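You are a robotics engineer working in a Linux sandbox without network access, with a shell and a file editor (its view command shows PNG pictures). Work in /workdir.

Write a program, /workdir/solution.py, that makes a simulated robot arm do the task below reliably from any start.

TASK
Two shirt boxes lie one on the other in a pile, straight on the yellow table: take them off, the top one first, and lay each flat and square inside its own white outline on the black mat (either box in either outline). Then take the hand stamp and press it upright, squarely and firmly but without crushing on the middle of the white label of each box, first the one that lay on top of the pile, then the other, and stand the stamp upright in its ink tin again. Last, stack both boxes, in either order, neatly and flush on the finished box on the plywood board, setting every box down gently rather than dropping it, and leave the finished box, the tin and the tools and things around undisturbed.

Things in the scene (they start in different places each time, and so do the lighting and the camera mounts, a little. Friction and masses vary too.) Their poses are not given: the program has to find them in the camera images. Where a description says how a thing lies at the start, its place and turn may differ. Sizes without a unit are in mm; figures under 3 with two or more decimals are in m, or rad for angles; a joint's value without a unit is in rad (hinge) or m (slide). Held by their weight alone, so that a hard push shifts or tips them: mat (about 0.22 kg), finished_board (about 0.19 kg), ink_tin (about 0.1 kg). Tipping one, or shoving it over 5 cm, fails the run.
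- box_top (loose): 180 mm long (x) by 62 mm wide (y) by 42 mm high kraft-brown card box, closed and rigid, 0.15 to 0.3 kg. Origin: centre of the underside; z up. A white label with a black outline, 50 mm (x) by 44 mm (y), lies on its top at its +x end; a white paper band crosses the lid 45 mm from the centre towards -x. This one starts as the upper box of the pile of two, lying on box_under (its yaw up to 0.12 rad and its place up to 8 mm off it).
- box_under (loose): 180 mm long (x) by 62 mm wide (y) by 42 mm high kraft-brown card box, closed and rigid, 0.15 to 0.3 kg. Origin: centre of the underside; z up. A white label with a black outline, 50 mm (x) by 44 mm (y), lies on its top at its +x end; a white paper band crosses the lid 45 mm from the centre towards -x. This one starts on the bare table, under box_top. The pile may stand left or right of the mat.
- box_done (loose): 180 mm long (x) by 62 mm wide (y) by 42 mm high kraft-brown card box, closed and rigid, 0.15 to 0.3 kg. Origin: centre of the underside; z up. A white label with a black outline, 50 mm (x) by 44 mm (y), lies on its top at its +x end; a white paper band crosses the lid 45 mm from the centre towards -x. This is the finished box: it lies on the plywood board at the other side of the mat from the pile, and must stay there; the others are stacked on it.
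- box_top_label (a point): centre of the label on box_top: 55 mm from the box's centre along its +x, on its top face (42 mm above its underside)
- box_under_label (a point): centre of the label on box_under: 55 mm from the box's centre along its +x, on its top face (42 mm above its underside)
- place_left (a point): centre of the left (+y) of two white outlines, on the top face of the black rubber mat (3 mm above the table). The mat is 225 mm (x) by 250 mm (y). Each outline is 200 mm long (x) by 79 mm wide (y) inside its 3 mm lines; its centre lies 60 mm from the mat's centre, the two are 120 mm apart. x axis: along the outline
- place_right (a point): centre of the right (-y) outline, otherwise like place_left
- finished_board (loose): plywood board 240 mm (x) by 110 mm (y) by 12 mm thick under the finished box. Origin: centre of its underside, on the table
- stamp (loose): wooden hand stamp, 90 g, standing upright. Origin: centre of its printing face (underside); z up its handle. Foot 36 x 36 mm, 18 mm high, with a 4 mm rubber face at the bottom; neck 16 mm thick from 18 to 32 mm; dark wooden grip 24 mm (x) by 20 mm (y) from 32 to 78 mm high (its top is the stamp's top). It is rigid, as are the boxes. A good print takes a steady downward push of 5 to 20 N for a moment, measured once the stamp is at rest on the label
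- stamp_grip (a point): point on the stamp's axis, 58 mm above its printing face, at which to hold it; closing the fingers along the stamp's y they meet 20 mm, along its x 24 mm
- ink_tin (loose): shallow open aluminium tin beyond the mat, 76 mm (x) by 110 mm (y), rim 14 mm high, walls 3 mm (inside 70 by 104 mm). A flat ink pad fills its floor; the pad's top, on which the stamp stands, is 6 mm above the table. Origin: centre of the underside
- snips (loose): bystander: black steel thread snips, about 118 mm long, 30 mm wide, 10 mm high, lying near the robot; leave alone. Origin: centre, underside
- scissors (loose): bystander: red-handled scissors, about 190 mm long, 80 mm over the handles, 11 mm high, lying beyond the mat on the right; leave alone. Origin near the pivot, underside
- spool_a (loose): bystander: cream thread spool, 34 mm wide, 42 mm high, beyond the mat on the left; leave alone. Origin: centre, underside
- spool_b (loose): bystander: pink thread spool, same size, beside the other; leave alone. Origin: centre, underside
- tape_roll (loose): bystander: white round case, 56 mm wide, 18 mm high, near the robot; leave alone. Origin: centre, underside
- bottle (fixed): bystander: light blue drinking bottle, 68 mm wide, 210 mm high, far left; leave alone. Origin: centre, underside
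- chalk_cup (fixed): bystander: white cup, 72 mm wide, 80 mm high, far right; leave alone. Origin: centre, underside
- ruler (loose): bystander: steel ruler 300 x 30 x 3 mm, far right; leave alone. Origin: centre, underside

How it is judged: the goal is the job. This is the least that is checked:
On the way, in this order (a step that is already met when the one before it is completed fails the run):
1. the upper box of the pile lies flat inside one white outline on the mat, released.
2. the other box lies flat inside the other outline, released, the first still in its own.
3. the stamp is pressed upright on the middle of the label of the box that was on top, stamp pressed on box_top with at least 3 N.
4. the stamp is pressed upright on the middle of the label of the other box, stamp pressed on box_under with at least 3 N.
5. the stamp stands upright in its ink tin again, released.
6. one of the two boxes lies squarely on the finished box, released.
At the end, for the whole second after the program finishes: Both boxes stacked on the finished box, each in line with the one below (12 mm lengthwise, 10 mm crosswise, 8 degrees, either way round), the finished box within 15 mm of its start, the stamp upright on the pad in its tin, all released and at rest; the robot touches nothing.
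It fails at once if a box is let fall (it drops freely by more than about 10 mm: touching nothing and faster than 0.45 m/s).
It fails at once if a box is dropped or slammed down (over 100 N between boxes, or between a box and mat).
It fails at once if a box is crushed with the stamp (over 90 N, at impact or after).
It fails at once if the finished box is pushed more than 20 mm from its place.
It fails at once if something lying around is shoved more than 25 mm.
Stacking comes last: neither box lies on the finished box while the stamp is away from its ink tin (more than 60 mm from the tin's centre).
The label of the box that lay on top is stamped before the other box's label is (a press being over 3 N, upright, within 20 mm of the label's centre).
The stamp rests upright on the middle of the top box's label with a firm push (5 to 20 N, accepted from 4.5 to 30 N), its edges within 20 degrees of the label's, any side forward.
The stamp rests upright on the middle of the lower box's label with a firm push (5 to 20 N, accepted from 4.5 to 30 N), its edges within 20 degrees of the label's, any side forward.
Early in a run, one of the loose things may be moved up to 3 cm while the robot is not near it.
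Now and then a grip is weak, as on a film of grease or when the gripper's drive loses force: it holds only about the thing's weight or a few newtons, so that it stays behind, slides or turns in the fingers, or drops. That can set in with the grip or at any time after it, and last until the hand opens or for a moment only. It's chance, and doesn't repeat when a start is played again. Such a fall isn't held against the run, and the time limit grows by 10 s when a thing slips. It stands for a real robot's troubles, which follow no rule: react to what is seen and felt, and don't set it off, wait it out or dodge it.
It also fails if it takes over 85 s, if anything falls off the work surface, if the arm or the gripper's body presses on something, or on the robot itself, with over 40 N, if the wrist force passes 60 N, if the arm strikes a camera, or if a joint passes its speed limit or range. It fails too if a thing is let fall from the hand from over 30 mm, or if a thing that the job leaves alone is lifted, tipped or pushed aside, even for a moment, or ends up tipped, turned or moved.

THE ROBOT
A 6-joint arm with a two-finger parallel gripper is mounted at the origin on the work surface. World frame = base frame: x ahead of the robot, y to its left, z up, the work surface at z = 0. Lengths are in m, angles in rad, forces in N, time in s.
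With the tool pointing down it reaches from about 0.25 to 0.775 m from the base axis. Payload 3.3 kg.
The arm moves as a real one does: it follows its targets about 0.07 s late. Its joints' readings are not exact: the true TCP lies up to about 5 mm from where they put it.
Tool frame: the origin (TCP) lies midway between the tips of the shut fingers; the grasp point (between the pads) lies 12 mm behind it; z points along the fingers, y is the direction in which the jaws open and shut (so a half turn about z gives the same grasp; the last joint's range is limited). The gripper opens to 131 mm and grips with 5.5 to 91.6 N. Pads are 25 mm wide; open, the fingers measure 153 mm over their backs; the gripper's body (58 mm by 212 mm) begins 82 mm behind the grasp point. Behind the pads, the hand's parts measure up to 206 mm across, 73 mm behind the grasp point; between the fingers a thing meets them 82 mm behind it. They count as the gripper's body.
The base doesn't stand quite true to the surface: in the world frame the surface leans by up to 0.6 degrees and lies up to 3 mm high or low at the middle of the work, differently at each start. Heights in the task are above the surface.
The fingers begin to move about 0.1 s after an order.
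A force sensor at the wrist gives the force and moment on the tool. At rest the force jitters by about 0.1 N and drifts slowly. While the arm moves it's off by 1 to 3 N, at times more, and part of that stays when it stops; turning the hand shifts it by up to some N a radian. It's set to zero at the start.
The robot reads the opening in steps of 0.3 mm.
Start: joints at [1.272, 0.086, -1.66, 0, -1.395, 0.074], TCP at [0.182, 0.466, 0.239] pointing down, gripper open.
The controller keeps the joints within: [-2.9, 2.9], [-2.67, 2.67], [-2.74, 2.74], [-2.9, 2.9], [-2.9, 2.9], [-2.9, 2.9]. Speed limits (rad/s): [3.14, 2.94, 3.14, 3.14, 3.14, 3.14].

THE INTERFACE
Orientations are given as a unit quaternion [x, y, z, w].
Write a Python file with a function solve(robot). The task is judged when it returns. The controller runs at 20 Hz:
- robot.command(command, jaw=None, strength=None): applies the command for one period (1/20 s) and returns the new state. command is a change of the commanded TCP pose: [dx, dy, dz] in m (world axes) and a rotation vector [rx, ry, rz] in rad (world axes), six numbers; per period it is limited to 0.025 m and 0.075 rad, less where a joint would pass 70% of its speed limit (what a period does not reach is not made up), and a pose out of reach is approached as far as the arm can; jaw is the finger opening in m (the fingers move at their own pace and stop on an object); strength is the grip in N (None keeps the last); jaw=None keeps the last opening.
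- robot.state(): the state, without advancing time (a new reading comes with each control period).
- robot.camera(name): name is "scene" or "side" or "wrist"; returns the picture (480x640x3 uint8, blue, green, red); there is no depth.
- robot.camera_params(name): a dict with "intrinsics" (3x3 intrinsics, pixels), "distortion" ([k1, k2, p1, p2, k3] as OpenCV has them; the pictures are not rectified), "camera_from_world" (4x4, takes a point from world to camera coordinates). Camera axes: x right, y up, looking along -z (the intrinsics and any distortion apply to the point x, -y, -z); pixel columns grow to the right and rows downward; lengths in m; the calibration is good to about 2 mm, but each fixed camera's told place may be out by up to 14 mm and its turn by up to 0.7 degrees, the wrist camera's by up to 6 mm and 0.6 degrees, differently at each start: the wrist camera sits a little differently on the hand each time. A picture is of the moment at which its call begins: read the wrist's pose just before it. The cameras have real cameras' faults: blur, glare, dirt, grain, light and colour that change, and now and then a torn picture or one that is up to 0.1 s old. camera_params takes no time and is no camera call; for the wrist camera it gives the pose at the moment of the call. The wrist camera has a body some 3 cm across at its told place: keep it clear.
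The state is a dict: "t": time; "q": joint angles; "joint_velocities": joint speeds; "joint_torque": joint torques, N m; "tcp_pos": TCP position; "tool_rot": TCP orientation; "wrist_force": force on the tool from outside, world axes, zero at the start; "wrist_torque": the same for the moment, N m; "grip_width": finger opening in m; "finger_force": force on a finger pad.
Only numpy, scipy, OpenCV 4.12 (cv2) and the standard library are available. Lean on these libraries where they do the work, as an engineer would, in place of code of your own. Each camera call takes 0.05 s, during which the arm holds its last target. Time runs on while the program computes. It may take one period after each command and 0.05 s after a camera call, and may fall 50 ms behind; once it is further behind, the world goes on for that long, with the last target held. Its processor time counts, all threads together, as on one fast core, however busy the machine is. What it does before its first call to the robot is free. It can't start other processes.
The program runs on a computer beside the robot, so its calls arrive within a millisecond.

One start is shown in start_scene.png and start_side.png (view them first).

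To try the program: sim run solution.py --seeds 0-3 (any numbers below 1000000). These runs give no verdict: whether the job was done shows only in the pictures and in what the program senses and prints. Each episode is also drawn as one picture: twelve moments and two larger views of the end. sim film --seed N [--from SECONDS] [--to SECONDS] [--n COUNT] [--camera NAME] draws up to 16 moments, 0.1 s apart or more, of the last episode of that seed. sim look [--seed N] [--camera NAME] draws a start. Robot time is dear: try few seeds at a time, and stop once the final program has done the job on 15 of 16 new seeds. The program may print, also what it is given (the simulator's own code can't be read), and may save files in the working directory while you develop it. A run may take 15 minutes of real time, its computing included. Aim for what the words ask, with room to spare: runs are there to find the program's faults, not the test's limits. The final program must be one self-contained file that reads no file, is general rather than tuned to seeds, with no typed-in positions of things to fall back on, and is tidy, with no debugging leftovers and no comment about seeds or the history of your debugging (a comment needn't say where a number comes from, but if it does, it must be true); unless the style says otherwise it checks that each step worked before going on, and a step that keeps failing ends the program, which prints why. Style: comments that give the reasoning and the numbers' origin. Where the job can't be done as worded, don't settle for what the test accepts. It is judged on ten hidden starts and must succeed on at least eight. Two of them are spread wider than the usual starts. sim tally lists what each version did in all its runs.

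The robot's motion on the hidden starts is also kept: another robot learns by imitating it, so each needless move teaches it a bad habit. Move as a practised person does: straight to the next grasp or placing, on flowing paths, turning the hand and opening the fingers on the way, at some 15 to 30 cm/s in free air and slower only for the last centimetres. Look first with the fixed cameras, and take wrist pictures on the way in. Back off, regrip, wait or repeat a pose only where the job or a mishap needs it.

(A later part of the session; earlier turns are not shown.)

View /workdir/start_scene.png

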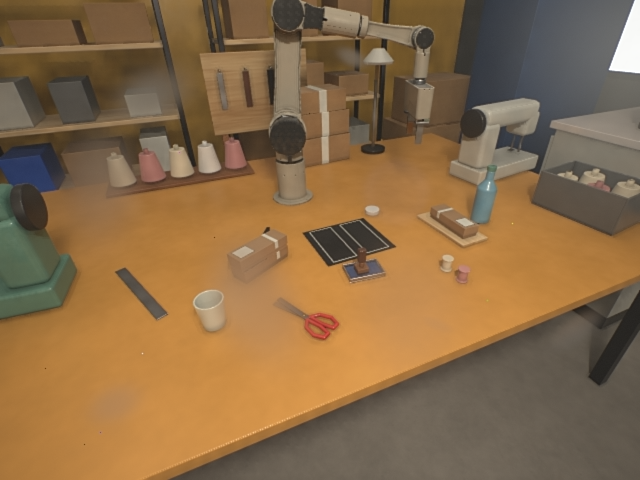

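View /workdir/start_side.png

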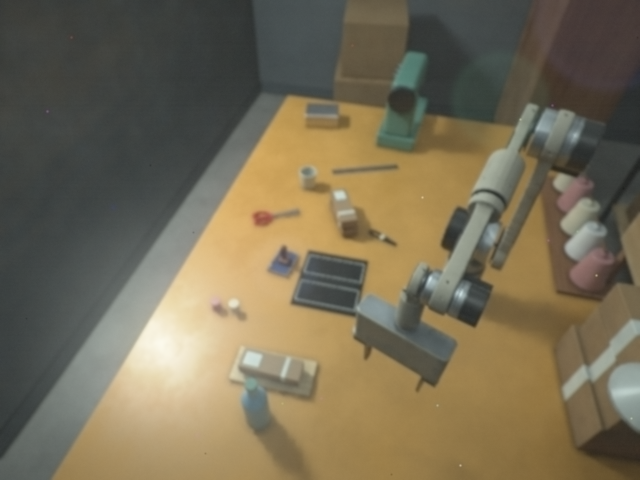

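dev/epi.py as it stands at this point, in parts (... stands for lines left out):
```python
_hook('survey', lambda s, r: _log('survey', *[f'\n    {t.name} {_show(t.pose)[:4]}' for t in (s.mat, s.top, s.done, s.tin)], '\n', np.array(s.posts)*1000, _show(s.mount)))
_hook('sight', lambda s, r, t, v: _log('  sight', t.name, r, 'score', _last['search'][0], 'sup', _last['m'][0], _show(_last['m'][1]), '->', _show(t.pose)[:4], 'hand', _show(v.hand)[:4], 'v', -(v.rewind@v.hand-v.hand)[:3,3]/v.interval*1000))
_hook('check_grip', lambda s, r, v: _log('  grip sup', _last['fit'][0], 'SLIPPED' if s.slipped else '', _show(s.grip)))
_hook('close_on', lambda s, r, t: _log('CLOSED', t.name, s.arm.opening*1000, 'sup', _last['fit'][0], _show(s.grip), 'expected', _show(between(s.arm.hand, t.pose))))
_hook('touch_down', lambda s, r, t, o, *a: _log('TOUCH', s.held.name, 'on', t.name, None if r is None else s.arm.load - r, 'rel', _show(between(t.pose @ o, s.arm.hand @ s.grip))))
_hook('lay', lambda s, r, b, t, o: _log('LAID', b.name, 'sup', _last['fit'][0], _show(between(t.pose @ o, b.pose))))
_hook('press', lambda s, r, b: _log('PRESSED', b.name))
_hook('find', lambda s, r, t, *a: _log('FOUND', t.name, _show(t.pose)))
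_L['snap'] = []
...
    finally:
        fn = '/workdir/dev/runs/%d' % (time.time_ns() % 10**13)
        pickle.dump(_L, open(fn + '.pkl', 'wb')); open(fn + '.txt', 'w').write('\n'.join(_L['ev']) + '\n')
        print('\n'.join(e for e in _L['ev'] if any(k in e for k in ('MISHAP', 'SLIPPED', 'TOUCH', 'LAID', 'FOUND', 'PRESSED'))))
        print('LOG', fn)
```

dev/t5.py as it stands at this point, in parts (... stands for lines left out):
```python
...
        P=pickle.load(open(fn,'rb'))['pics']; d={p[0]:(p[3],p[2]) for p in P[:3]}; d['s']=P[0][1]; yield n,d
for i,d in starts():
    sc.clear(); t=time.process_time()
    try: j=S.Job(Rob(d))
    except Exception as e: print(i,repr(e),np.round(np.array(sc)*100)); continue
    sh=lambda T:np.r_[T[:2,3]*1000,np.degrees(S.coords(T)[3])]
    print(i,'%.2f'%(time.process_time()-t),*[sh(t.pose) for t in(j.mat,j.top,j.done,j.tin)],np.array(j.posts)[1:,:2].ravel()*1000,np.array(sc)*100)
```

```bash
cd /workdir; cat > solution.py <<'E'
"""Lay two shirt boxes out on the mat, stamp their labels, and stack them on the finished box.

Seeing: the two fixed cameras give a rough layout (1 to 2 cm) by matching drawn templates. Wrist
pictures taken on the way in refine each target to a millimetre or two by fitting its edges. The
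load is measured by the same camera as the place it goes to, so the camera's errors mostly cancel.
Moving: a lead point runs along straight pieces and the hand follows a running mean of it, which
rounds the corners and lets a goal be corrected without stopping.
Touching: arm and boxes are so stiff that a contact gives 1 to 2.5 N per mm/s of speed (measured),
so the last millimetres are crept, and the wrist force ends the move.

Lengths are in m. Poses are 4x4 matrices; the hand's frame is the tool's with z up, not down.
Sizes of things and of the gripper are the task's, unless a comment says otherwise.
"""
import copy
from collections import deque

import cv2
import numpy as np
from scipy import fft, ndimage
from scipy.spatial.transform import Rotation

cv2.setNumThreads(1)  # all threads' time is counted, so more of them gain nothing

PERIOD = .05
TRAVEL_SPEED, LIFT_SPEED, SINK_SPEED = .28, .2, .15
TURN_SPEED = 1.1     # rad/s; the controller allows 1.5
CREEP_SPEED = .007   # meets a surface with about 10 N, which is also a good push for the stamp
GRIP = 18.           # six times the heaviest box's weight, yet gentle enough for card
JAW_ROOM = .03       # the fingers pass a thing 15 mm off on either side
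CLUTTER = .042       # the tallest bystanders that aren't looked for: the spools
CLEARANCE = .018     # kept above whatever is passed over
LIFT = .045          # more than the fingers overlap a thing, so one that stays behind isn't dragged
ATTEMPTS = 4


class Failure(Exception):
    """The job can't go on."""


class Mishap(Exception):
    """A step went wrong; it can be tried again, once `lost` (if given) has been found."""

    def __init__(self, why, lost=None):
        super().__init__(why)
        self.lost = lost


# ---------------------------------------------------------------- geometry

def frame(x=0., y=0., z=0., yaw=0., pitch=0., roll=0.):
    T = np.eye(4)
    T[:3, :3] = Rotation.from_euler("ZYX", [yaw, pitch, roll]).as_matrix()
    T[:3, 3] = x, y, z
    return T


def coords(T):
    """The inverse of frame()."""
    return np.r_[T[:3, 3], Rotation.from_matrix(T[:3, :3]).as_euler("ZYX")]


def between(A, B):
    """Pose B as seen from pose A."""
    return np.linalg.inv(A) @ B


def apply(T, points):
    return points @ T[:3, :3].T + T[:3, 3]


def wrap(angle, period=2 * np.pi):
    return (angle + period / 2) % period - period / 2


def facing(pose, yaw, period):
    """The pose, turned about its z by the multiple of `period` that comes nearest to `yaw`."""
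    return pose @ frame(yaw=period * round(wrap(yaw - coords(pose)[3]) / period))


def block(length, width, z0, z1, x=0., y=0.):
    """Corners of a cuboid, the top face first."""
    return np.array([(x + i * length / 2, y + j * width / 2, z) for z in (z1, z0)
                     for i, j in ((1, 1), (-1, 1), (-1, -1), (1, -1))])


def drum(diameter, z0, z1):
    """Corners of a twelve-sided stand-in for a cylinder, the top face first."""
    return np.array([(diameter / 2 * np.cos(a), diameter / 2 * np.sin(a), z) for z in (z1, z0)
                     for a in np.arange(12) * np.pi / 6])


def gaps(poses, corners, posts):
    """Level distance from a cuboid in the hand to each post (x, y, radius, top), for each pose."""
    d = posts[None, :, :2] - poses[:, None, :2]
    d = (d[..., 0] + 1j * d[..., 1]) * np.exp(-1j * poses[:, 3:4])
    d = np.dstack([d.real, d.imag])
    return np.linalg.norm(d - np.clip(d, corners.min(0)[:2], corners.max(0)[:2]), axis=2) - posts[:, 2]


def fingers(opening):
    """The two fingers, each (153 - 131) / 2 = 11 mm thick."""
    return [block(.025, .011, 0, .094, y=side * (opening + .011) / 2) for side in (1, -1)]


HAND_BODY = block(.058, .212, .094, .15)
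HAND_BULK = block(.058, .212, .085, .15)  # with the parts that carry the fingers


# ---------------------------------------------------------------- what things look like

def tone(*bgr):
    """Colours are compared as logarithms, in which exposure and tint are mere offsets."""
    return np.log(np.array(bgr, np.float32) + 12)


# Rough colours, judged from camera pictures; only their differences matter.
TABLE, KRAFT, KRAFT_SIDE = tone(70, 140, 195), tone(90, 118, 155), tone(45, 72, 110)
WHITE, BLACK, INK = tone(175, 185, 192), tone(42, 42, 45), tone(100, 70, 55)
PLY, WOOD, DARK_WOOD = tone(90, 140, 170), tone(65, 95, 145), tone(45, 52, 72)
CHINA, SKY = tone(110, 135, 150), tone(135, 125, 85)

# Kinds of edge: any change of colour, brighter or redder on its left (seen from above), a white line.
ANY, BRIGHTER, REDDER, LINE = range(4)


def edge(a, b, kind, spacing, weight=1.):
    """Sample points along an edge, as rows of place (3), direction (3), kind and weight."""
    a, b = np.array(a, float), np.array(b, float)
    length = np.linalg.norm(b - a)
    return np.array([[*p, *(b - a) / length, kind, weight]
                     for p in np.linspace(a, b, round(length / spacing) + 2)[1:-1]])


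def rim(length, width, z, kind, spacing, weight=1., x=0., y=0.):
    """The edges of a level rectangle, with its inside on their left."""
    c = block(length, width, z, z, x, y)[:4]
    return np.vstack([edge(c[i - 1], c[i], kind, spacing, weight) for i in range(4)])


class Shape:
    """Parts (corners, top colour, side colour; lowest first) to search for, and edges to fit.

    Pictures are compared on the plane at `level`, in cells of size `cell`, out to `radius`.
    `ground` is the colour around the thing, None if that isn't known.
    """

    def __init__(self, parts, edges=None, level=0., ground=TABLE, cell=.005, radius=None, hue_only=False):
        self.parts, self.edges, self.level, self.ground = parts, edges, level, ground
        self.cell, self.hue_only = cell, hue_only
        self.radius = radius or np.linalg.norm(parts[0][0][0, :2]) + .03


# The label's white (48 x 42 mm inside its black line) and the band's width (12 mm) are measured
# in wrist pictures. From aside a box's outline is easily confused with its foot, so it counts half.
BOX_PARTS = [(block(.18, .062, 0, .042), KRAFT, KRAFT_SIDE),
             (block(.048, .042, .042, .042, x=.055), WHITE, WHITE),
             (block(.012, .062, .042, .042, x=-.045), WHITE, WHITE)]
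PAPER_EDGES = np.vstack([rim(.048, .042, .042, BRIGHTER, .004, x=.055),
                         edge((-.039, -.031, .042), (-.039, .031, .042), BRIGHTER, .004),
                         edge((-.051, .031, .042), (-.051, -.031, .042), BRIGHTER, .004)])
BOX_EDGES = np.vstack([PAPER_EDGES, rim(.18, .062, .042, ANY, .007, .5)])
HELD_BOX_EDGES = np.vstack([PAPER_EDGES, rim(.18, .062, .042, ANY, .004)])
BOX, ON_TABLE, ON_MAT = (Shape(BOX_PARTS, BOX_EDGES, .042, ground) for ground in (None, TABLE, BLACK))
ON_PILE = Shape([(block(.18, .062, -.042, .042), KRAFT, KRAFT_SIDE)] + BOX_PARTS[1:], BOX_EDGES, .042)
ON_BOARD = Shape([(block(.24, .11, -.012, 0), PLY, PLY)] + BOX_PARTS, BOX_EDGES, .042)
LID = np.array([(x, y, .042) for x in np.linspace(-.09, .09, 10) for y in np.linspace(-.031, .031, 4)])

# Drawing swells a polygon by about half a cell, so small parts are listed 1 to 4 mm undersize.
MAT = Shape([(block(.225, .25, 0, 0), BLACK, BLACK)]
            + [(block(length, width, 0, 0, y=y), colour, colour) for y in (-.06, .06)
               for length, width, colour in ((.204, .083, WHITE), (.198, .077, BLACK))],
            np.vstack([rim(.203, .082, 0, LINE, .008, y=y) for y in (-.06, .06)]))
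TIN = Shape([(block(.076, .11, 0, .014), WHITE, KRAFT), (block(.068, .102, .014, .014), INK, INK)],
            rim(.073, .107, .014, LINE, .005), .014, cell=.004)
STAMP_PARTS = [(block(.035, .035, 0, .018), WOOD, WOOD - .4),
               (block(.02, .018, .032, .078), DARK_WOOD, DARK_WOOD)]
IN_TIN = Shape(STAMP_PARTS, rim(.036, .036, .018, REDDER, .003), .018, INK, .002)
STAMP = Shape(STAMP_PARTS, rim(.036, .036, .018, ANY, .003), .018, None, .002)
FOOT_FRONT = edge((.018, .016, .004), (.018, -.016, .004), BRIGHTER, .0015)  # against the label

# Round things are shaded too unevenly to be matched by brightness.
CUP = Shape([(drum(.072, 0, .08), CHINA, CHINA)], level=.04, radius=.16, hue_only=True)
BOTTLE = Shape([(drum(.068, 0, .15), SKY, SKY)], level=.06, radius=.25, hue_only=True)


def finger_edges(opening):
    """The open fingers' outline for the wrist camera (fitted to pictures): tip, pad's rear, back."""
    edges = []
    for side in (1, -1):
        y = side * opening / 2
        edges += [edge((-.0125, y, .002), (.0125, y, .002), ANY, .002),
                  edge((-.0125, y, .002), (-.0125, y, .022), ANY, .002),
                  edge((.0125, y + side * .004, .002), (.0125, y + side * .0085, .062), ANY, .004)]
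    return np.vstack(edges)


# ---------------------------------------------------------------- finding things in pictures

class View:
    """A camera's geometry, its picture (if one was taken), and which pixels can be used."""

    def __init__(self, params, image=None, hand=None):
        self.K, self.distortion = params["intrinsics"], params["distortion"]
        self.T = np.diag([1., -1, -1, 1]) @ params["camera_from_world"]
        self.image = None if image is None else cv2.GaussianBlur(image, (3, 3), .6).astype(np.float32)
        self.clear = np.ones((480, 640), np.uint8)
        self.hand = hand
        self.rewind, self.interval = np.eye(4), PERIOD  # takes the hand back by `interval` seconds

    def project(self, points):
        """Like cv2.projectPoints for these cameras (k1 and k2 only), without its costly Jacobian."""
        p = apply(self.T, points)
        n = p[..., :2] / np.maximum(p[..., 2:], .01)
        if self.distortion.any():
            r2 = (n * n).sum(-1, keepdims=True)
            n = n * (1 + r2 * (self.distortion[0] + r2 * self.distortion[1]))
        return n * self.K.diagonal()[:2] + self.K[:2, 2]

    def behind(self, *solids):
        """A copy of the view in which whatever these convex solids cover counts as unseen."""
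        view = copy.copy(self)
        view.clear = self.clear.copy()
        for corners in solids:
            hull = cv2.convexHull(self.project(corners).round().astype(np.int32))
            cv2.fillConvexPoly(view.clear, hull, 0)
            cv2.polylines(view.clear, [hull], True, 0, 4)
        return view

    def colours(self, pixels):
        return cv2.remap(self.image, pixels.astype(np.float32), None, cv2.INTER_LINEAR)

    def sees(self, pixels):
        return cv2.remap(self.clear, pixels.astype(np.float32), None, cv2.INTER_NEAREST)

    def share(self, shape, pose):
        """The share of a thing's edges that is in sight."""
        return self.sees(self.project(apply(pose, shape.edges[None, :, :3]))).mean()


def template(shape, pose, eye, cell, n):
    """Colours and mask (n x n cells) of a shape seen from `eye` and laid onto its level."""
    level = pose[2, 3] + shape.level
    canvas = np.empty((2 * n, 2 * n, 3), np.float32)
    canvas[:] = shape.parts[0][1] if shape.ground is None else shape.ground
    mask = np.zeros((2 * n, 2 * n), np.uint8)
    for index, (corners, top, side) in enumerate(shape.parts):
        p = apply(pose, corners)
        p = eye[:2] + (p[:, :2] - eye[:2]) * (eye[2] - level) / (eye[2] - p[:, 2:])
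        p = (((p - pose[:2, 3]) * 2 / cell + n + .5) * 16).astype(np.int32)
        hull = cv2.convexHull(p)
        cv2.fillConvexPoly(canvas, hull, side.tolist(), shift=4)
        cv2.fillConvexPoly(canvas, p[:len(p) // 2], top.tolist(), shift=4)
        cv2.fillConvexPoly(mask, hull, 1, shift=4)
        if index == 0 and shape.ground is not None:
            cv2.polylines(mask, [hull], True, 1, 9, shift=4)  # takes in two cells of the ground
    canvas = cv2.resize(canvas, (n, n), interpolation=cv2.INTER_AREA)
    return cv2.GaussianBlur(canvas, (3, 3), .7), np.ascontiguousarray(mask[::2, ::2])


def search(views, shape, centre, reach, yaws, cell=None):
    """Score (at most 1) and pose of the best match to a level shape within `reach` of `centre`.

    The score is the normalised correlation over the cells that are both in the template and in
    sight. cv2.matchTemplate can't mask the picture, so the sums come from Fourier transforms.
    """
    cell = cell or shape.cell
    window = np.arange(-int(reach / cell), int(reach / cell) + 1)
    n = 2 * fft.next_fast_len(int((reach + shape.radius) / cell) + 1, real=True)
    axis = (np.arange(n) - n // 2) * cell
    plane = np.dstack([*np.meshgrid(axis, axis), np.full((n, n), shape.level)]) + centre

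    def spectra(colours, mask):
        c = (colours - np.float32(cv2.mean(colours, mask)[:3])).transpose(2, 0, 1) * mask
        if shape.hue_only:
            c -= c.mean(0)
        return fft.rfft2(np.concatenate([mask[None], (c * c).sum(0)[None], c]))

    pictures = []
    for view in views:
        pixels = view.project(plane)
        pictures.append((spectra(np.log(view.colours(pixels) + 12), view.sees(pixels)),
                         np.linalg.inv(view.T)[:3, 3]))
    matches = []
    for yaw in yaws:
        total = 0.
        for P, eye in pictures:
            colours, mask = template(shape, frame(*centre, yaw), eye, cell, n)
            T = spectra(colours, mask).conj()
            sums = fft.irfft2(np.concatenate([P * T[0], T[1:] * P[0], (P[2:] * T[2:]).sum(0)[None]]))
            sums = sums[:, window[:, None], window]
            count, pp, p, tt, t, pt = np.maximum(sums[0], 1), sums[1], sums[2:5], sums[5], sums[6:9], sums[9]
            grain = .003 * count  # keeps blank patches from matching by chance
            spread = (pp - (p * p).sum(0) / count + grain) * (tt - (t * t).sum(0) / count + grain)
            score = (pt - (p * t).sum(0) / count) / np.sqrt(np.maximum(spread, 1e-6))
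            score *= np.minimum(1, count / (.4 * mask.sum()))  # a mere sliver proves little
            if len(views) > 1:  # cameras may disagree by a cell
                score = .1 * score + .9 * ndimage.maximum_filter(score, 3)
            total += score / len(views)
        row, col = np.unravel_index(total.argmax(), total.shape)
        matches.append((total[row, col], frame(*centre + [window[col] * cell, window[row] * cell, 0], yaw)))
    return best(matches)


def fit(view, edges, pose, freedom, spans=(8, 4, 2)):
    """Support (0 to 1) and pose of `edges` moved onto the picture's edges.

    `freedom` is how far each of the pose's own six coordinates may be off; 0 holds one fixed.
    Each round looks `span` pixels to either side of every edge point.
    """
    freedom = np.array(freedom, float)
    axes = np.diag(freedom)[freedom > 0]
    u = np.zeros(len(axes))
    for span in spans:
        T = pose @ frame(*u @ axes)
        pixels = view.project(apply(T, edges[:, :3]))
        along = view.project(apply(T, edges[:, :3] + .001 * edges[:, 3:6])) - pixels
        normal = along[:, ::-1] * [1, -1] / np.linalg.norm(along, axis=1, keepdims=True)
        steps = np.arange(-span - 2, span + 2.1, .5)
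        across = pixels[:, None] + steps[:, None] * normal[:, None]
        seen = view.sees(across[:, 4:-4]).all(1)
        if seen.sum() < 15:
            return 0., pose
        profile, pixels, normal, e = view.colours(across[seen]), pixels[seen], normal[seen], edges[seen]
        profile /= profile.mean(1, keepdims=True) + 12
        slope = 2 * ndimage.gaussian_filter1d(profile, 1., axis=1, order=1)
        ridge = -8 * ndimage.gaussian_filter1d(profile.mean(2), 2.2, axis=1, order=2)
        response = np.choose(e[:, 6:7].astype(int),
                             [np.sqrt((slope ** 2).mean(2)), slope.mean(2), slope[..., 2], ridge])
        # Clear edges give 0.06 or more. Of those the nearest is taken, not the strongest,
        # or the mat's white lines would win over a box's outline.
        peaks = response * (response == ndimage.maximum_filter1d(response, 3, axis=1))
        k = 4 + (np.tanh(peaks / .07) * np.exp(-.5 * (steps / span) ** 2))[:, 4:-4].argmax(1)
        before, peak, after = (response[np.arange(len(k)), k + j] for j in (-1, 0, 1))
        vertex = np.clip((after - before) / np.maximum(2 * (2 * peak - before - after), 1e-6), -1, 1)
        found = pixels + (steps[k] + .5 * vertex)[:, None] * normal
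        weight = e[:, 7] * np.clip(peak / .06, 0, 1)

        def miss(v):
            return ((view.project(apply(pose @ frame(*v @ axes), e[:, :3])) - found) * normal).sum(1)

        # Reweighted least squares: stray edges fade out while the pull towards `pose` stays whole.
        now = miss(u)
        J = np.column_stack([(miss(u + d) - now) / 1e-3 for d in 1e-3 * np.eye(len(u))])
        wanted = J @ u - now
        for scale in span / np.array([2, 4, 5, 5]):
            w = weight ** 2 / (1 + ((J @ u - wanted) / scale) ** 2)
            u = np.linalg.solve(J.T * w @ J + .5 * np.eye(len(u)), J.T * w @ wanted)
    # Edges of one direction alone fit just as well when slid along it, so the weaker direction counts.
    good, lengthwise = (abs(miss(u)) < .9) & (peak > .02), abs(e[:, 3]) > abs(e[:, 4])
    support = min(np.average(good[part], weights=e[part, 7]) for part in (lengthwise, ~lengthwise) if part.any())
    return support, pose @ frame(*u @ axes)


def best(results):
    return max(results, key=lambda result: result[0])


class Thing:
    """Something on the table, and what is known of its pose."""

    LAGS = np.array([.005, .035, .065, .095])  # a picture may be up to 0.1 s old

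    def __init__(self, name, shape, pose, period=2 * np.pi):
        self.name, self.shape, self.pose, self.period = name, shape, pose, period
        self.sightings = deque(maxlen=4)
        self.tilted = False

    def put(self, pose):
        """Take a pose found from close by with the hand at rest, in place of all earlier ones."""
        self.sightings.clear()
        self.note(pose, np.zeros(6), 0.)

    def note(self, pose, drift, distance):
        """Take in a sighting; says whether an earlier one bears it out.

        `drift` is how the pose changes per second of the picture's age. Each sighting is given the
        age that best reconciles it with the newest, at a cost if that is more than the least.
        A camera turned by 0.8 degrees errs by 1.4% of the distance, so near sightings count most.
        """
        sigma = np.r_[np.full(3, .001 + .014 * distance), .03, .04, .04]
        self.sightings.append((coords(pose) + self.LAGS[:, None] * drift, sigma ** 2 + (.015 * drift) ** 2))
        options, variance = map(np.array, zip(*self.sightings))
        options[..., 3] = options[-1, 0, 3] + wrap(options[..., 3] - options[-1, 0, 3], self.period)
        stale, limit = 2. * (self.LAGS > self.LAGS[0]), 3 ** 2
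        cost = ((options[-1][:, None, None] - options) ** 2 / (variance + variance[-1])[:, None]).sum(3) + stale
        cost = cost[np.argmin(np.minimum(cost.min(2), limit).sum(1) + stale)]
        agree, lag = np.flatnonzero(cost.min(1) < limit), cost.argmin(1)
        if len(agree) > 1 or len(options) == 1:
            self.pose = frame(*np.average(options[agree, lag[agree]], axis=0, weights=1 / variance[agree]))
        return len(agree) > 1

    def solids(self):
        return [apply(self.pose, corners) for corners, _, _ in self.shape.parts if np.ptp(corners[:, 2])]


# ---------------------------------------------------------------- moving

class Arm:
    """Follows `route`, a list of (coords, speed), through a 0.45 s window of half periods."""

    WINDOW = np.hanning(19)[1:-1] / np.hanning(19).sum()
    LAG = .225  # half the window

    def __init__(self, robot):
        self.robot = robot
        self.state = robot.state()
        self.sent = coords(self.hand)
        self.jaw = .062 + JAW_ROOM
        self.owed = self.calm = 0
        self.loads = deque([0.], maxlen=6)
        self.halt()

    @property
    def hand(self):
        T = np.eye(4)
        T[:3, :3] = Rotation.from_quat(self.state["tool_rot"]).as_matrix() * [1, -1, -1]
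        T[:3, 3] = self.state["tcp_pos"]
        return T

    @property
    def opening(self):
        return self.state["grip_width"]

    @property
    def load(self):
        return self.state["wrist_force"][2]

    @property
    def speed(self):
        return np.linalg.norm((self.trail[-1] - self.trail[0])[:3]) / (2 * self.LAG)

    @property
    def idle(self):
        return not self.route and abs(self.lead - self.sent).max() < 1e-5

    def halt(self):
        self.route, self.lead = [], self.sent.copy()
        self.trail = deque([self.lead] * len(self.WINDOW), maxlen=len(self.WINDOW))

    def advance(self, time):
        while self.route and time > 0:
            point, speed = self.route[0]
            gap = point - self.lead
            # The last joint also has to undo the base's turn; it is kept to half its speed limit.
            base_turn = np.arctan2(point[1], point[0]) - np.arctan2(self.lead[1], self.lead[0])
            needed = max(np.linalg.norm(gap[:3]) / speed, np.linalg.norm(gap[3:]) / TURN_SPEED,
                         abs(gap[3] - base_turn) / 1.6, 1e-9)
            self.lead = self.lead + gap * min(1, time / needed)
            if needed <= time:
                self.route.pop(0)
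            time -= needed
        self.trail.append(self.lead)

    def step(self, extra=0):
        for _ in range(2 + extra + self.owed):
            self.advance(PERIOD / 2)
        self.owed = 0
        # Stay just inside the controller's limits per period, as it doesn't make up what it cuts off.
        gap = self.WINDOW @ np.array(self.trail) - self.sent
        x, y = self.sent[:2]
        last_joint = gap[3] - (x * gap[1] - y * gap[0]) / (x * x + y * y)
        gap /= max(1, np.linalg.norm(gap[:3]) / .024, np.linalg.norm(gap[3:]) / .072, abs(last_joint) / .1)
        turn = frame(*self.sent + gap)[:3, :3] @ frame(*self.sent)[:3, :3].T
        self.sent = self.sent + gap
        self.loads.append(self.load)
        self.state = self.robot.command(np.r_[gap[:3], Rotation.from_matrix(turn).as_rotvec()],
                                        jaw=self.jaw, strength=GRIP)
        # Moving slowly the arm is within about 2 mm of its target; more means something was cut off.
        self.calm = self.calm + 1 if (abs(gap) < [.001, .001, .001, .002, .002, .002]).all() else 0
        error = coords(self.hand) - self.sent
        if self.calm > 3 and (abs(error) > [.003, .003, .005, .012, .012, .012]).any():
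            self.sent, self.calm = self.sent + error, 0

    def picture(self):
        """A wrist picture. The period it holds the arm is made up half before and half after."""
        before, then = self.hand, self.state["t"]
        self.step(extra=1)
        self.owed = 1
        view = View(self.robot.camera_params("wrist"), self.robot.camera("wrist"), self.hand)
        view.rewind, view.interval = before @ np.linalg.inv(self.hand), self.state["t"] - then
        return view


# ---------------------------------------------------------------- the job

class Job:
    def __init__(self, robot):
        self.robot, self.arm = robot, Arm(robot)
        self.mount = np.eye(4)   # where the fingers appear in the told wrist camera's frame
        self.held = None         # the thing in the fingers ...
        self.grip = None         # ... its pose in the hand's frame ...
        self.grip_width = 0.     # ... the opening it was gripped at ...
        self.slipped = False     # ... and whether it has moved since
        self.rest = None         # the pose at which it last stood
        self.lift_to = 0.        # height to rise to before travelling
        self.clear_at = 0.       # height above which the fingers are clear of what they let go
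        self.table_points = []   # points of the table's surface, measured from straight above
        self.shaken = False      # whether a mishap may have moved things since the last release

    # -- looking

    def survey(self):
        """Find everything roughly with the fixed cameras, and true the wrist camera on the fingers."""
        robot, hand = self.robot, self.arm.hand
        fixed = [View(robot.camera_params(name), robot.camera(name)) for name in ("scene", "side")]
        wrist = View(robot.camera_params("wrist"), robot.camera("wrist"), hand)

        edges, tries = finger_edges(self.arm.opening), (-.004, 0, .004)  # it may sit 6 mm off
        support, seen = best(fit(wrist, edges, hand @ frame(x, y), [.004, .004, .004, 0, 0, 0], (4, 2))
                             for x in tries for y in tries)
        if support < .4:
            raise Mishap("the wrist camera does not show the fingers")
        self.mount = between(hand, seen)

        def locate(views, shape, centre, reach, yaws, cell):
            """Search widely in coarse cells, then around the best match in fine ones."""
            _, pose = search(views, shape, np.array(centre), reach, yaws, cell)
            turns = np.array([-.45, 0, .45]) * (yaws[1] - yaws[0]) if len(yaws) > 1 else np.zeros(1)
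            return search(views, shape, pose[:3, 3], 3 * cell, coords(pose)[3] + turns, .6 * cell)

        # The arm works from 0.25 to 0.775 m, so the searches span that. Each fixed camera is then
        # shifted to agree on the mat, which lets the two tell the pile from the lower finished box.
        mats = [locate([view], MAT, (.5, 0, .003), .24, np.arange(-.5, .51, .125), .008) for view in fixed]
        if min(score for score, _ in mats) < .5:
            raise Mishap("the mat is not to be seen")
        mat = frame(*np.mean([coords(pose) for _, pose in mats], axis=0))
        for view, (_, pose) in zip(fixed, mats):
            view.T = view.T @ frame(*(pose - mat)[:3, 3])

        def box_beside_mat(side, shape, z):
            return locate(fixed, shape, (.5, mat[1, 3] + side * .37, z), .25, np.arange(20) * np.pi / 10, .01)

        layouts = [(box_beside_mat(side, ON_PILE, .042), box_beside_mat(-side, ON_BOARD, .012), side)
                   for side in (1, -1)]
        pile, done, self.pile_side = max(layouts, key=lambda layout: layout[0][0] + layout[1][0])
        beyond_mat = apply(mat, np.array([.2, 0, -.003]))
        tin = locate(fixed, TIN, beyond_mat, .16, np.arange(-4, 4) * np.pi / 8, .007)
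        if min(pile[0], done[0], tin[0]) < .45:  # true matches score 0.6 to 0.9
            raise Mishap("the pile, the finished box or the ink tin is not to be seen")

        self.mat, self.tin = Thing("mat", MAT, mat), Thing("ink tin", TIN, tin[1])
        self.top = Thing("top box", ON_PILE, pile[1])
        self.under = Thing("lower box", ON_TABLE, pile[1] @ frame(z=-.042))
        self.done = Thing("finished box", ON_BOARD, done[1])
        self.stamp = Thing("stamp", IN_TIN, tin[1] @ frame(z=.006), np.pi / 2)

        # The only bystanders tall enough to be in the way; the bottle's neck is judged from pictures.
        _, bottle = locate(fixed + [self.corrected(wrist)], BOTTLE, (.55, .55, 0), .22, [0], .008)
        _, cup = locate(fixed, CUP, (.55, -.5, 0), .22, [0], .008)
        self.posts = [(*bottle[:2, 3], .034, .17), (*bottle[:2, 3], .018, .21), (*cup[:2, 3], .036, .08)]

    def corrected(self, view):
        view.T = view.T @ view.hand @ self.mount @ np.linalg.inv(view.hand)
        return view.behind(apply(view.hand, HAND_BODY))

    def picture(self):
        return self.corrected(self.arm.picture())

    def unhidden(self, view, thing):
        """The view without what the fingers, their load and the things standing beside `thing` cover."""
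        solids = [apply(view.hand, finger) for finger in fingers(self.arm.opening)]
        if self.held:
            self.held.pose = view.hand @ self.grip
            solids += self.held.solids()
        for other in (self.top, self.under, self.stamp):
            if other not in (thing, self.held) and other.sightings and other.pose[2, 3] > thing.pose[2, 3] - .01:
                solids += other.solids()
        return view.behind(*solids)

    def share(self, thing):
        """How much of a thing a wrist picture taken now would show."""
        view = self.corrected(View(self.robot.camera_params("wrist"), hand=self.arm.hand))
        return self.unhidden(view, thing).share(thing.shape, thing.pose)

    def measure(self, thing, view):
        """Support and pose of a thing in a wrist picture."""
        view = self.unhidden(view, thing)
        starts, freedom = [thing.pose], [.01, .01, .006, .1, .1 * thing.tilted, .1 * thing.tilted]
        partial = bool(thing.sightings) and view.share(thing.shape, thing.pose) < .3
        if partial:  # a few edges can confirm a known pose, but not tell its height
            freedom = [.003, .003, 0, .01, 0, 0]
        elif not thing.tilted:
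            # The reach covers the fixed cameras' 2 cm and the 3 cm that a thing may be moved.
            yaws, reach = np.arange(-.1, .11, .1) if thing.sightings else np.arange(-.3, .31, .1), .05
            if thing is self.stamp:  # any way round, anywhere on the pad
                yaws, reach = 2.3 * yaws, .036
            elif thing.shape.edges is BOX_EDGES and not thing.sightings:  # the label may be at either end
                yaws = np.r_[yaws, yaws + np.pi]
            _, pose = search([view], thing.shape, thing.pose[:3, 3], reach, coords(thing.pose)[3] + yaws)
            starts = starts[:len(thing.sightings)] + [pose]
        if thing is self.stamp:  # too small to tell its height by its size
            view, freedom[2] = view.behind(apply(starts[-1], STAMP_PARTS[1][0])), 0
        support, pose = best(fit(view, thing.shape.edges, start, freedom) for start in starts)
        return support * (partial or view.share(thing.shape, pose) > .2), pose

    def sight(self, thing, view):
        """Update a thing from a wrist picture; says whether its pose is confirmed, None if it isn't seen."""
        if thing.shape is IN_TIN:
            self.sight(self.tin, view)
            if not thing.sightings:
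                thing.pose = self.tin.pose @ frame(z=.006)
            thing.pose[2, 3] = self.tin.pose[2, 3] + .006
        support, pose = self.measure(thing, view)
        if support < .45:
            return None
        drift = coords(view.rewind @ pose) - coords(pose)
        drift[3] = wrap(drift[3])
        offset = (pose - view.hand)[:3, 3]
        return thing.note(pose, drift / view.interval, np.linalg.norm(offset[:2]) + .3 * abs(offset[2]))

    def table_height(self, x, y):
        """The table's height from a plane through the points measured so far."""
        points = np.array(self.table_points or [(x, y, 0.)])
        rows = np.c_[np.ones(len(points)), points[:, :2] - [x, y]]
        # Points are good to 1 mm and the slope is within 0.01, which gives the slopes' weight of 0.1.
        return np.linalg.lstsq(np.vstack([rows, .1 * np.eye(3)[1:]]), np.r_[points[:, 2], 0, 0], rcond=None)[0][0]

    def check_grip(self, view):
        """See whether the load has moved in the fingers; between flat pads it can only slide and pitch."""
        pivot = frame(z=.012 if self.held is self.stamp else .02)  # the middle of the pads' contact
        load = between(pivot, self.grip)
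        edges = FOOT_FRONT if self.held is self.stamp else HELD_BOX_EDGES
        edges = np.hstack([apply(load, edges[:, :3]), edges[:, 3:6] @ load[:3, :3].T, edges[:, 6:]])
        pivot = view.hand @ pivot
        if self.held is self.stamp:  # only its pitch shows; a slide is felt as an early contact
            unmoved, _ = fit(view, edges, pivot, [0, 0, 0, 0, .03, 0], (3, 2))
            support, pose = fit(view, edges, pivot, [0, 0, 0, 0, .2, 0], (16, 4, 2))
        else:
            unmoved, _ = fit(view, edges, pivot, [.0005, .0005, 0, 0, 0, 0], (2, 2))
            if unmoved > .5:
                return
            support, pose = best(fit(view, edges, pivot @ frame(z=-slide, pitch=pitch),
                                     [.004, 0, .01, 0, .1, 0], (6, 3, 2))
                                 for slide in (0, .01, .02) for pitch in (-.3, -.15, 0, .15, .3))
        _, _, slide, _, pitch, _ = coords(between(pivot, pose))
        if support > max(.6, unmoved + .3) and (abs(slide) > .002 or abs(pitch) > .05):
            self.grip, self.slipped = between(view.hand, pose @ load), True

    def find(self, thing):
        """Look from above for a thing that fell or isn't where it was thought to be."""
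        arm = self.arm
        x, y = thing.pose[:2, 3]
        yaw = np.clip(arm.lead[3], -1, 1)
        if self.held:  # look past the load
            x, y = x - .13 * np.cos(yaw), y - .13 * np.sin(yaw)
        spot = np.array([x - .02 * np.cos(yaw), y - .02 * np.sin(yaw), .19, yaw, 0, 0])
        arm.route = self.route_over(spot, 0.) + [(spot, SINK_SPEED)]
        while not arm.idle:
            self.step()
        view = self.picture()
        thing.sightings.clear()
        thing.tilted = False
        if thing is self.stamp:
            support, pose = self.find_stamp(view)
        elif thing in (self.top, self.under):
            support, pose = self.find_box(thing, view)
        else:
            support, pose = self.measure(thing, view)
        if support < .45:
            raise Mishap(f"the {thing.name} is not to be seen the right way up", thing)
        thing.put(pose)

    def find_box(self, box, view):
        """A fallen box may lie on the table or the mat, on other boxes, or aslant with one end on them."""
        others = [other for other in (self.top, self.under, self.done) if other is not box]
        table, found = self.table_height(*box.pose[:2, 3]), [(0., box.pose)]
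        box.shape = BOX
        for z in table + np.array([.002, .025, .048, .096]):
            box.pose[2, 3] = z
            clear = self.unhidden(view, box)
            if z < self.done.pose[2, 3] + .005:
                clear = clear.behind(self.done.solids()[1])
            _, pose = search([clear], BOX, box.pose[:3, 3], .13, np.arange(36) * np.pi / 18, .007)
            for pitch, roll in ((0, 0), (-.25, 0), (.25, 0), (0, -.3), (0, .3)):
                start = pose @ frame(z=.042, pitch=pitch, roll=roll) @ frame(z=-.042)
                support, fitted = fit(clear, BOX_EDGES, start, [.01, .01, .02, .1, .1, .1], (8, 6, 3, 2))
                if all(np.linalg.norm((fitted - other.pose)[:3, 3]) > .025 for other in others):
                    found.append((support * (clear.share(BOX, fitted) > .4), fitted))
        support, pose = best(found)
        # Tilt shows only faintly from above, so a level pose is preferred if it fits about as well.
        level = fit(view, BOX_EDGES, frame(*coords(pose)[:4]), [.01, .01, .01, .1, 0, 0])
        box.tilted = support > .45 and level[0] < support - .15
        return (support, pose) if box.tilted or support < .45 else level

    def find_stamp(self, view):
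        """The stamp may stand in its tin, on a box, or on the mat or the table."""
        stamp, found = self.stamp, []
        x, y = stamp.pose[:2, 3]
        table = self.table_height(x, y)
        for shape, centre, reach in ((IN_TIN, self.tin.pose[:3, 3] + [0, 0, .006], .036),
                                     (STAMP, np.array([x, y, table + .045]), .06),
                                     (STAMP, np.array([x, y, table + .002]), .09)):
            score, pose = search([view], shape, centre, reach, np.arange(8) * np.pi / 16)
            clear = view.behind(apply(pose, STAMP_PARTS[1][0]))
            support, pose = fit(clear, shape.edges, pose, [.005, .005, 0, .2, 0, 0], (4, 3, 2))
            on_box = any((abs(between(box.pose, pose)[:2, 3]) < [.09, .031]).all() for box in (self.top, self.under))
            if on_box == (centre[2] > table + .02):
                found.append((support * (score > .3), pose, shape))
        support, pose, stamp.shape = best(found + [(0., stamp.pose, STAMP)])
        return support, pose

    # -- moving

    def obstacles(self, *ignored):
        """Everything known to stand on the table, as upright posts: x, y, radius, top."""
        posts = list(self.posts)
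        for box in (self.top, self.under, self.done):
            if box not in ignored:
                posts += [(x, y, 0, z) for x, y, z in apply(box.pose, LID)]
        if self.stamp not in ignored:  # its foot's half diagonal; more while only the tin has been seen
            x, y, z = self.stamp.pose[:3, 3]
            posts.append((x, y, .026 if self.stamp.sightings else .04, z + .078))
        return np.array(posts)

    def route_over(self, goal, height, via=None):
        """The lowest arch from the lead point to at least `height` above the goal, or as far as `via`."""
        arm = self.arm
        path = np.linspace(arm.lead, goal, 25)
        if via is not None:
            path = np.vstack([np.linspace(arm.lead, via, 17), np.linspace(via, goal, 9)[1:]])
        parts = [block(.025, max(arm.jaw, arm.opening) + .022, 0, .085), HAND_BULK]
        if self.held:
            parts.append(apply(self.grip, self.held.shape.parts[0][0]))
        posts, z = self.obstacles(self.held), np.zeros(len(path))
        for part in parts:
            # Go over what comes within 2 cm, unless the move has to start or end that near it anyway.
            gap = gaps(path, part, posts)
            close = gap < np.clip(gap[[0, -1]].min(0) - .005, .008, .02)
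            z = np.maximum(z, np.where(close, posts[:, 3], CLUTTER).max(1) + CLEARANCE - part[:, 2].min())
        z[0], z[-1] = max(z[0], arm.lead[2], self.lift_to), max(z[-1], goal[2] + height)
        corners = [0]  # of a string drawn taut over these heights
        while corners[-1] < len(z) - 1:
            i = corners[-1]
            corners.append(i + 1 + np.argmax((z[i + 1:] - z[i]) / np.arange(1, len(z) - i)))
        path[:, 2] = np.interp(range(len(z)), corners, z[corners])
        return [(path[0], LIFT_SPEED)] + [(point, TRAVEL_SPEED) for point in path[1:None if via is None else 17]]

    def viewpoint(self, goal):
        """A point 11 cm short of the goal from which neither a held box nor the hand hides it."""
        gap = (goal - self.arm.lead)[:2]
        bearing = goal[3] + np.clip(wrap(np.arctan2(gap[1], gap[0]) - goal[3]), -1.45, 1.45)
        return goal - .11 * np.array([np.cos(bearing), np.sin(bearing), 0, 0, 0, 0])

    def step(self):
        """One period, in which a lost load is noticed by the fingers closing."""
        arm = self.arm
        arm.step()
        if max(point[2] for point in arm.trail) > self.lift_to - .006:
            self.lift_to = 0.
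        if self.held and arm.opening < self.grip_width - .008:
            thing, self.held = self.held, None
            arm.route, arm.jaw = [], self.grip_width + JAW_ROOM
            thing.sightings.clear()
            if np.linalg.norm((arm.hand @ self.grip - self.rest)[:2, 3]) < .012:
                thing.pose = self.rest
                raise Mishap(f"the {thing.name} stayed behind")
            thing.pose = frame(*coords(arm.hand @ self.grip)[:4])
            raise Mishap(f"the {thing.name} fell from the fingers", thing)

    def approach(self, target, goal_of, height, margin=None):
        """Travel to `height` above goal_of() and sink to it, correcting it from pictures of the target.

        The hand sinks only once two sightings agree. Given a `margin`, it creeps from that far above
        the goal to 8 mm below it. Returns the force from before a contact, or None if there was none.
        """
        arm = self.arm
        stacking = self.held not in (None, self.stamp) and target is not self.mat
        # A held box hides the stack from above: unless it has just been measured, look from beside it.
        sure = stacking and target is not self.done and not self.shaken
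        via = self.viewpoint(coords(goal_of())) if stacking and not sure else None
        misses, looked_at, had_last_look = 0, -1., False

        def plan(old):
            goal = coords(goal_of())
            above = old is not None and np.allclose(arm.lead[:2], old[:2]) and not self.lift_to
            if above and np.linalg.norm((goal - old)[:2]) < .008:
                arm.lead, arm.route = np.r_[goal[:2], arm.lead[2], goal[3:]], []
            else:
                arm.route = self.route_over(goal, height, None if sure else via)
            if sure and margin is None:
                arm.route.append((goal, SINK_SPEED))
            elif sure:
                slow = goal + [0, 0, margin + CREEP_SPEED * arm.LAG, 0, 0, 0]
                if arm.route or arm.lead[2] > slow[2]:
                    arm.route.append((slow, SINK_SPEED))
                arm.route.append((goal - [0, 0, .008, 0, 0, 0], CREEP_SPEED))
            return goal

        goal = plan(None)
        while True:
            if not self.held and arm.hand[2, 3] > self.clear_at:
                arm.jaw = (.026 if target is self.stamp else .062) + JAW_ROOM
            self.step()
            offset = arm.hand[:3, 3] - goal[:3]
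            distance = np.linalg.norm(offset[:2])
            if sure and distance < .015 and arm.trail[-1][2] <= arm.trail[0][2]:
                # The sensor wanders by up to 1.5 N while creeping and by several N while travelling.
                rest, creeping = np.median(arm.loads), margin and arm.speed < .015 and offset[2] < .012
                if arm.load - rest > (2.5 if creeping else 8):
                    arm.halt()
                    return rest
                # The fingers take 0.25 s to reach a thing, time enough for the last 4 mm.
                if arm.idle or margin is None and not arm.route and np.linalg.norm(offset) < .004:
                    return None

            # Pictures: from 20 cm out until two agree, then one from above, where blur and age harm least.
            since, last_look = arm.state["t"] - looked_at, distance < .012 and not had_last_look
            if distance > .2 or since < .14 or self.lift_to and not stacking:
                continue
            wanted = not sure or last_look or stacking and since > .29
            visible = wanted and self.share(target) > (.12 if distance < .03 and target.sightings else .27)
            if visible or last_look and self.held or not sure and arm.idle:
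                view = self.picture()
                had_last_look |= last_look
                if self.held and (self.held is not self.stamp or last_look and target is not self.tin):
                    self.check_grip(view)
                confirmed = self.sight(target, view) if visible else None
                looked_at = arm.state["t"]
                if sure and confirmed is False and not stacking:
                    sure = False
                    if np.allclose(arm.lead[:2], goal[:2]):  # already sinking
                        arm.halt()
                sure = sure or bool(confirmed)
                misses += not sure and arm.idle
                if misses > 3:
                    raise Mishap(f"the {target.name} is not where it was last seen", target)
                goal = plan(goal)

    # -- handling

    def grasp_pose(self, thing, heading):
        if thing is self.stamp:  # the grasp point, 12 mm behind the tips, on the stamp's at 58 mm
            return facing(thing.pose, heading, np.pi / 2) @ frame(z=.046)
        # The tips stay 13 mm above the box's underside. It is held at its middle unless the hand
        # or a finger would come within 12 mm of something there.
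        pose = facing(thing.pose, heading, np.pi) @ frame(z=.013)
        options = np.array([coords(pose @ frame(x)) for x in sorted(np.linspace(-.06, .06, 13), key=abs)])
        posts, room = self.obstacles(thing), .012
        for part in [HAND_BULK] + fingers(.062 + JAW_ROOM):
            tall = posts[posts[:, 3] > pose[2, 3] + part[:, 2].min() - .005]
            room = np.minimum(room, gaps(options, part, tall).min(1, initial=1))
        return frame(*options[room.argmax()])

    def heading(self, thing):
        """The hand's yaw for a grasp: near the mat's, which keeps the camera ahead and turns short."""
        mat_yaw = coords(self.mat.pose)[3]
        if thing is self.stamp:
            return coords(facing(thing.pose, mat_yaw, np.pi / 2))[3]
        return coords(facing(thing.pose, mat_yaw + np.arctan2(thing.pose[1, 3], thing.pose[0, 3]) / 3, np.pi))[3]

    def pick(self, thing):
        if self.held is thing:
            return
        arm, heading = self.arm, self.heading(thing)
        # From 75 mm up the camera sees both the label and the band of a box below.
        height = .06 if thing is self.stamp else .075
        if self.approach(thing, lambda: self.grasp_pose(thing, heading), height) is not None:
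            raise Mishap(f"the fingers met something on the way down to the {thing.name}", thing)

        wide, arm.jaw = arm.jaw, 0.
        for _ in range(20):
            opening = arm.opening
            arm.step()
            if arm.state["finger_force"] > 2 and opening - arm.opening < .0005:
                break
        low, high = (.017, .027) if thing is self.stamp else (.058, .066)
        if not low < arm.opening < high:
            arm.jaw = wide
            raise Mishap(f"the fingers closed to {arm.opening * 1000:.0f} mm on the {thing.name}", thing)

        # The pads have centred and squared the thing; a box is near enough to measure the rest.
        view = self.picture()
        if thing is self.stamp:
            thing.pose = facing(thing.pose, heading, np.pi / 2)
        x, _, z, yaw, pitch, _ = coords(between(view.hand, thing.pose))
        self.grip = frame(x, 0, z, np.pi * round(yaw / np.pi), pitch)
        if thing is not self.stamp:
            support, pose = fit(view, HELD_BOX_EDGES, view.hand @ self.grip, [.003, .002, .003, .01, 0, 0])
            if support > .35:
                self.grip = between(view.hand, pose)
        self.rest = view.hand @ self.grip
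        if thing.shape is ON_PILE:
            self.under.pose, thing.shape = self.rest @ frame(z=-.042), BOX
        for shape, height in ((ON_TABLE, 0.), (IN_TIN, .006)):
            if thing.shape is shape:
                self.table_points.append(self.rest[:3, 3] - [0, 0, height])
        self.held, self.grip_width, self.slipped = thing, arm.opening, False
        self.lift_to = view.hand[2, 3] + LIFT

    def touch_down(self, target, offset):
        """Bring the load down onto `offset` from the target; returns the force from before the contact."""
        period = np.pi / 2 if self.held is self.stamp else np.pi
        heading = coords(self.mat.pose)[3] + coords(self.grip)[3]

        def goal():
            place = target.pose @ offset
            if target is self.done:  # seen only from aside, where its height errs by up to 5 mm
                place[2, 3] = (place[2, 3] + 2 * (self.table_height(*place[:2, 3]) + .054)) / 3
            return facing(place, heading, period) @ np.linalg.inv(self.grip)

        rest = self.approach(target, goal, CLEARANCE, .004 if target is self.done else .003)
        early = self.arm.hand[2, 3] - goal()[2, 3]
        if early > .007 and self.held is self.stamp:
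            self.slipped = True
        elif early > .007:  # never let go in the air: has the box slid down, or is something in the way?
            self.check_grip(self.picture())
            if self.arm.hand[2, 3] - goal()[2, 3] > .007:
                raise Mishap(f"the {self.held.name} met something {early * 1000:.0f} mm too high")
        self.rest = frame(*coords(self.arm.hand @ self.grip)[:4])
        if self.held is self.stamp:
            self.rest[2, 3] = (target.pose @ offset)[2, 3]
        return rest

    def release(self, shape):
        """Open the fingers; the thing, which now looks like `shape`, stays where it was set down."""
        arm, thing = self.arm, self.held
        arm.jaw, self.held, self.shaken = self.grip_width + JAW_ROOM, None, False
        thing.shape, thing.tilted = shape, False
        thing.put(self.rest)
        self.clear_at = apply(self.rest, shape.parts[-1][0])[:, 2].max()
        for _ in range(20):
            arm.step()
            if arm.opening > self.grip_width + .003:
                return
        raise Failure("the fingers do not open")

    def lies_true(self, box, place):
        """Whether every corner is within 6.5 mm of its place; outline and stack allow 8.5 mm or more."""
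        error = between(facing(place, coords(box.pose)[3], np.pi), box.pose)
        return bool(box.sightings) and not box.tilted and abs(apply(error, LID) - LID)[:, :2].max() < .0065 \
            and abs(error[2, 3]) < .012

    # -- the steps

    def lay(self, box, target, offset):
        if self.held is None and self.lies_true(box, target.pose @ offset):
            return
        self.pick(box)
        self.touch_down(target, offset)
        self.release(ON_MAT if target is self.mat else BOX)

        # While the fingers open, one still picture shows how the box has come to lie.
        view = self.picture()
        support, pose = fit(view, HELD_BOX_EDGES, box.pose, [.005, .005, .002, .05, 0, 0])
        if support < .35:
            raise Mishap(f"the {box.name} is not where it was set down", box)
        box.put(pose)
        if target is self.mat:
            self.table_points.append(pose[:3, 3] - [0, 0, .003])
            support, pose = fit(self.unhidden(view, target), MAT.edges, target.pose, [.003, .003, .003, .02, 0, 0])
            if support > .7:
                target.put(pose)
        if target is self.mat and box is self.under:  # has its neighbour been moved meanwhile?
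            support, pose = self.measure(self.top, view)
            if support > .6 and np.linalg.norm((pose - self.top.pose)[:2, 3]) > .006:
                self.top.put(pose)
        if not self.lies_true(box, target.pose @ offset):
            raise Mishap(f"the {box.name} does not lie true")

    def press(self, box):
        arm = self.arm
        self.pick(self.stamp)
        rest = self.touch_down(box, frame(.055, 0, .042))
        contact, steady = arm.sent[2], 0
        while rest is not None and not self.slipped:
            self.step()
            push, depth = arm.load - rest, contact - arm.lead[2]
            # The joints' friction holds the force of the contact; leaning on adds only 2 N per mm.
            trim = .0002 if push < 7 and depth < .002 else -.0002 if push > 19 and depth > -.005 else 0
            arm.lead = arm.lead - [0, 0, trim, 0, 0, 0]
            steady = steady + 1 if 5.5 < push < 20 else 0
            if steady >= 12:  # 0.6 s
                return
            if not steady and arm.idle:
                break
            self.slipped = push < 2 or contact - arm.hand[2, 3] > .003
        # The stamp stands on the label, so it can be let go and gripped afresh.
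        self.release(STAMP)
        raise Mishap(f"the stamp gave way in the fingers on the {box.name}")

    def put_stamp_back(self):
        stamp = self.stamp
        if self.held or stamp.shape is not IN_TIN or not stamp.sightings:
            self.pick(stamp)
            self.touch_down(self.tin, frame(z=.006))
            self.release(IN_TIN)
        # See on the way to the first box that it has stayed upright.
        self.arm.route = self.route_over(coords(self.grasp_pose(self.top, self.heading(self.top))), .075)
        while self.arm.hand[2, 3] < self.clear_at:
            self.step()
        if not any(self.sight(stamp, self.picture()) for _ in range(3)):
            raise Mishap("the stamp does not stand in its tin", stamp)

    def withdraw(self):
        arm = self.arm
        arm.route = [(np.r_[arm.lead[:2], max(arm.lead[2], self.clear_at + CLEARANCE), arm.lead[3:]], LIFT_SPEED)]
        while not arm.idle:
            arm.step()

    def persist(self, step, *args):
        lost = None
        for _ in range(ATTEMPTS):
            try:
                if lost:
                    self.find(lost)
                return step(*args)
            except Mishap as mishap:
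                print(f"{self.arm.state['t']:.1f} s: {mishap}")
                lost, why, self.shaken = mishap.lost, mishap, True
        raise Failure(f"{ATTEMPTS} tries at one step failed; last, {why}")

    def run(self):
        self.persist(self.survey)
        # The top box goes to the far outline and is stacked first, so no box passes over the other.
        far, near = frame(y=-.06 * self.pile_side), frame(y=.06 * self.pile_side)
        self.persist(self.lay, self.top, self.mat, far)
        self.persist(self.lay, self.under, self.mat, near)
        self.persist(self.lay, self.top, self.mat, far)  # does nothing unless it has been moved
        self.persist(self.press, self.top)
        self.persist(self.press, self.under)
        self.persist(self.put_stamp_back)
        self.persist(self.lay, self.top, self.done, frame(z=.042))
        self.persist(self.lay, self.under, self.top, frame(z=.042))
        self.withdraw()


def solve(robot):
    try:
        Job(robot).run()
    except Failure as why:
        print("Stopped:", why)
E
python3 - <<'E'
e=open('/workdir/dev/epi.py').read()
e=e.replace("_hook('close_on'","_hook('pick'").replace("_log('CLOSED', t.name,","_log('CLOSED', t.name, 'ff', s.arm.state['finger_force'],")
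e=e.replace("_show(between(t.pose @ o, s.arm.hand @ s.grip))))","_show(between(t.pose @ o, s.arm.hand @ s.grip))[:3], *(['plane err', 1000*((s.arm.hand @ s.grip)[2,3]-s.table_height(*t.pose[:2,3])-.054)] if t is s.done else [])))")
e=e.replace("_log('PRESSED', b.name)","_log('PRESSED', b.name, s.arm.load-_last['rest'])").replace("_hook('lay',","_hook('approach', lambda s, r, *a: _last.__setitem__('rest', r))\n_hook('lay',")
e=e.replace("_hook('approach', lambda s, r, *a: _last.__setitem__('rest', r))","_ap = Job.approach\ndef _ap2(s, *a):\n    r = _last['rest'] = _ap(s, *a); return r\nJob.approach = _ap2")
e=e.replace("_show(between(t.pose @ o, b.pose))))","_show(between(t.pose @ o, b.pose))[:4]))").replace("('MISHAP', 'SLIPPED',","('SLIPPED',")
open('/workdir/dev/epi.py','w').write(e)
t=open('/workdir/dev/t5.py').read().replace("try: j=S.Job(Rob(d))","try: j=S.Job(Rob(d)); j.survey()").replace("np.array(sc)*100)\n","np.array(sc[1::2])*100)\n")
open('/workdir/dev/t5.py','w').write(t)
E
python3 dev/t5.py; time dev/go.sh 2-5
```

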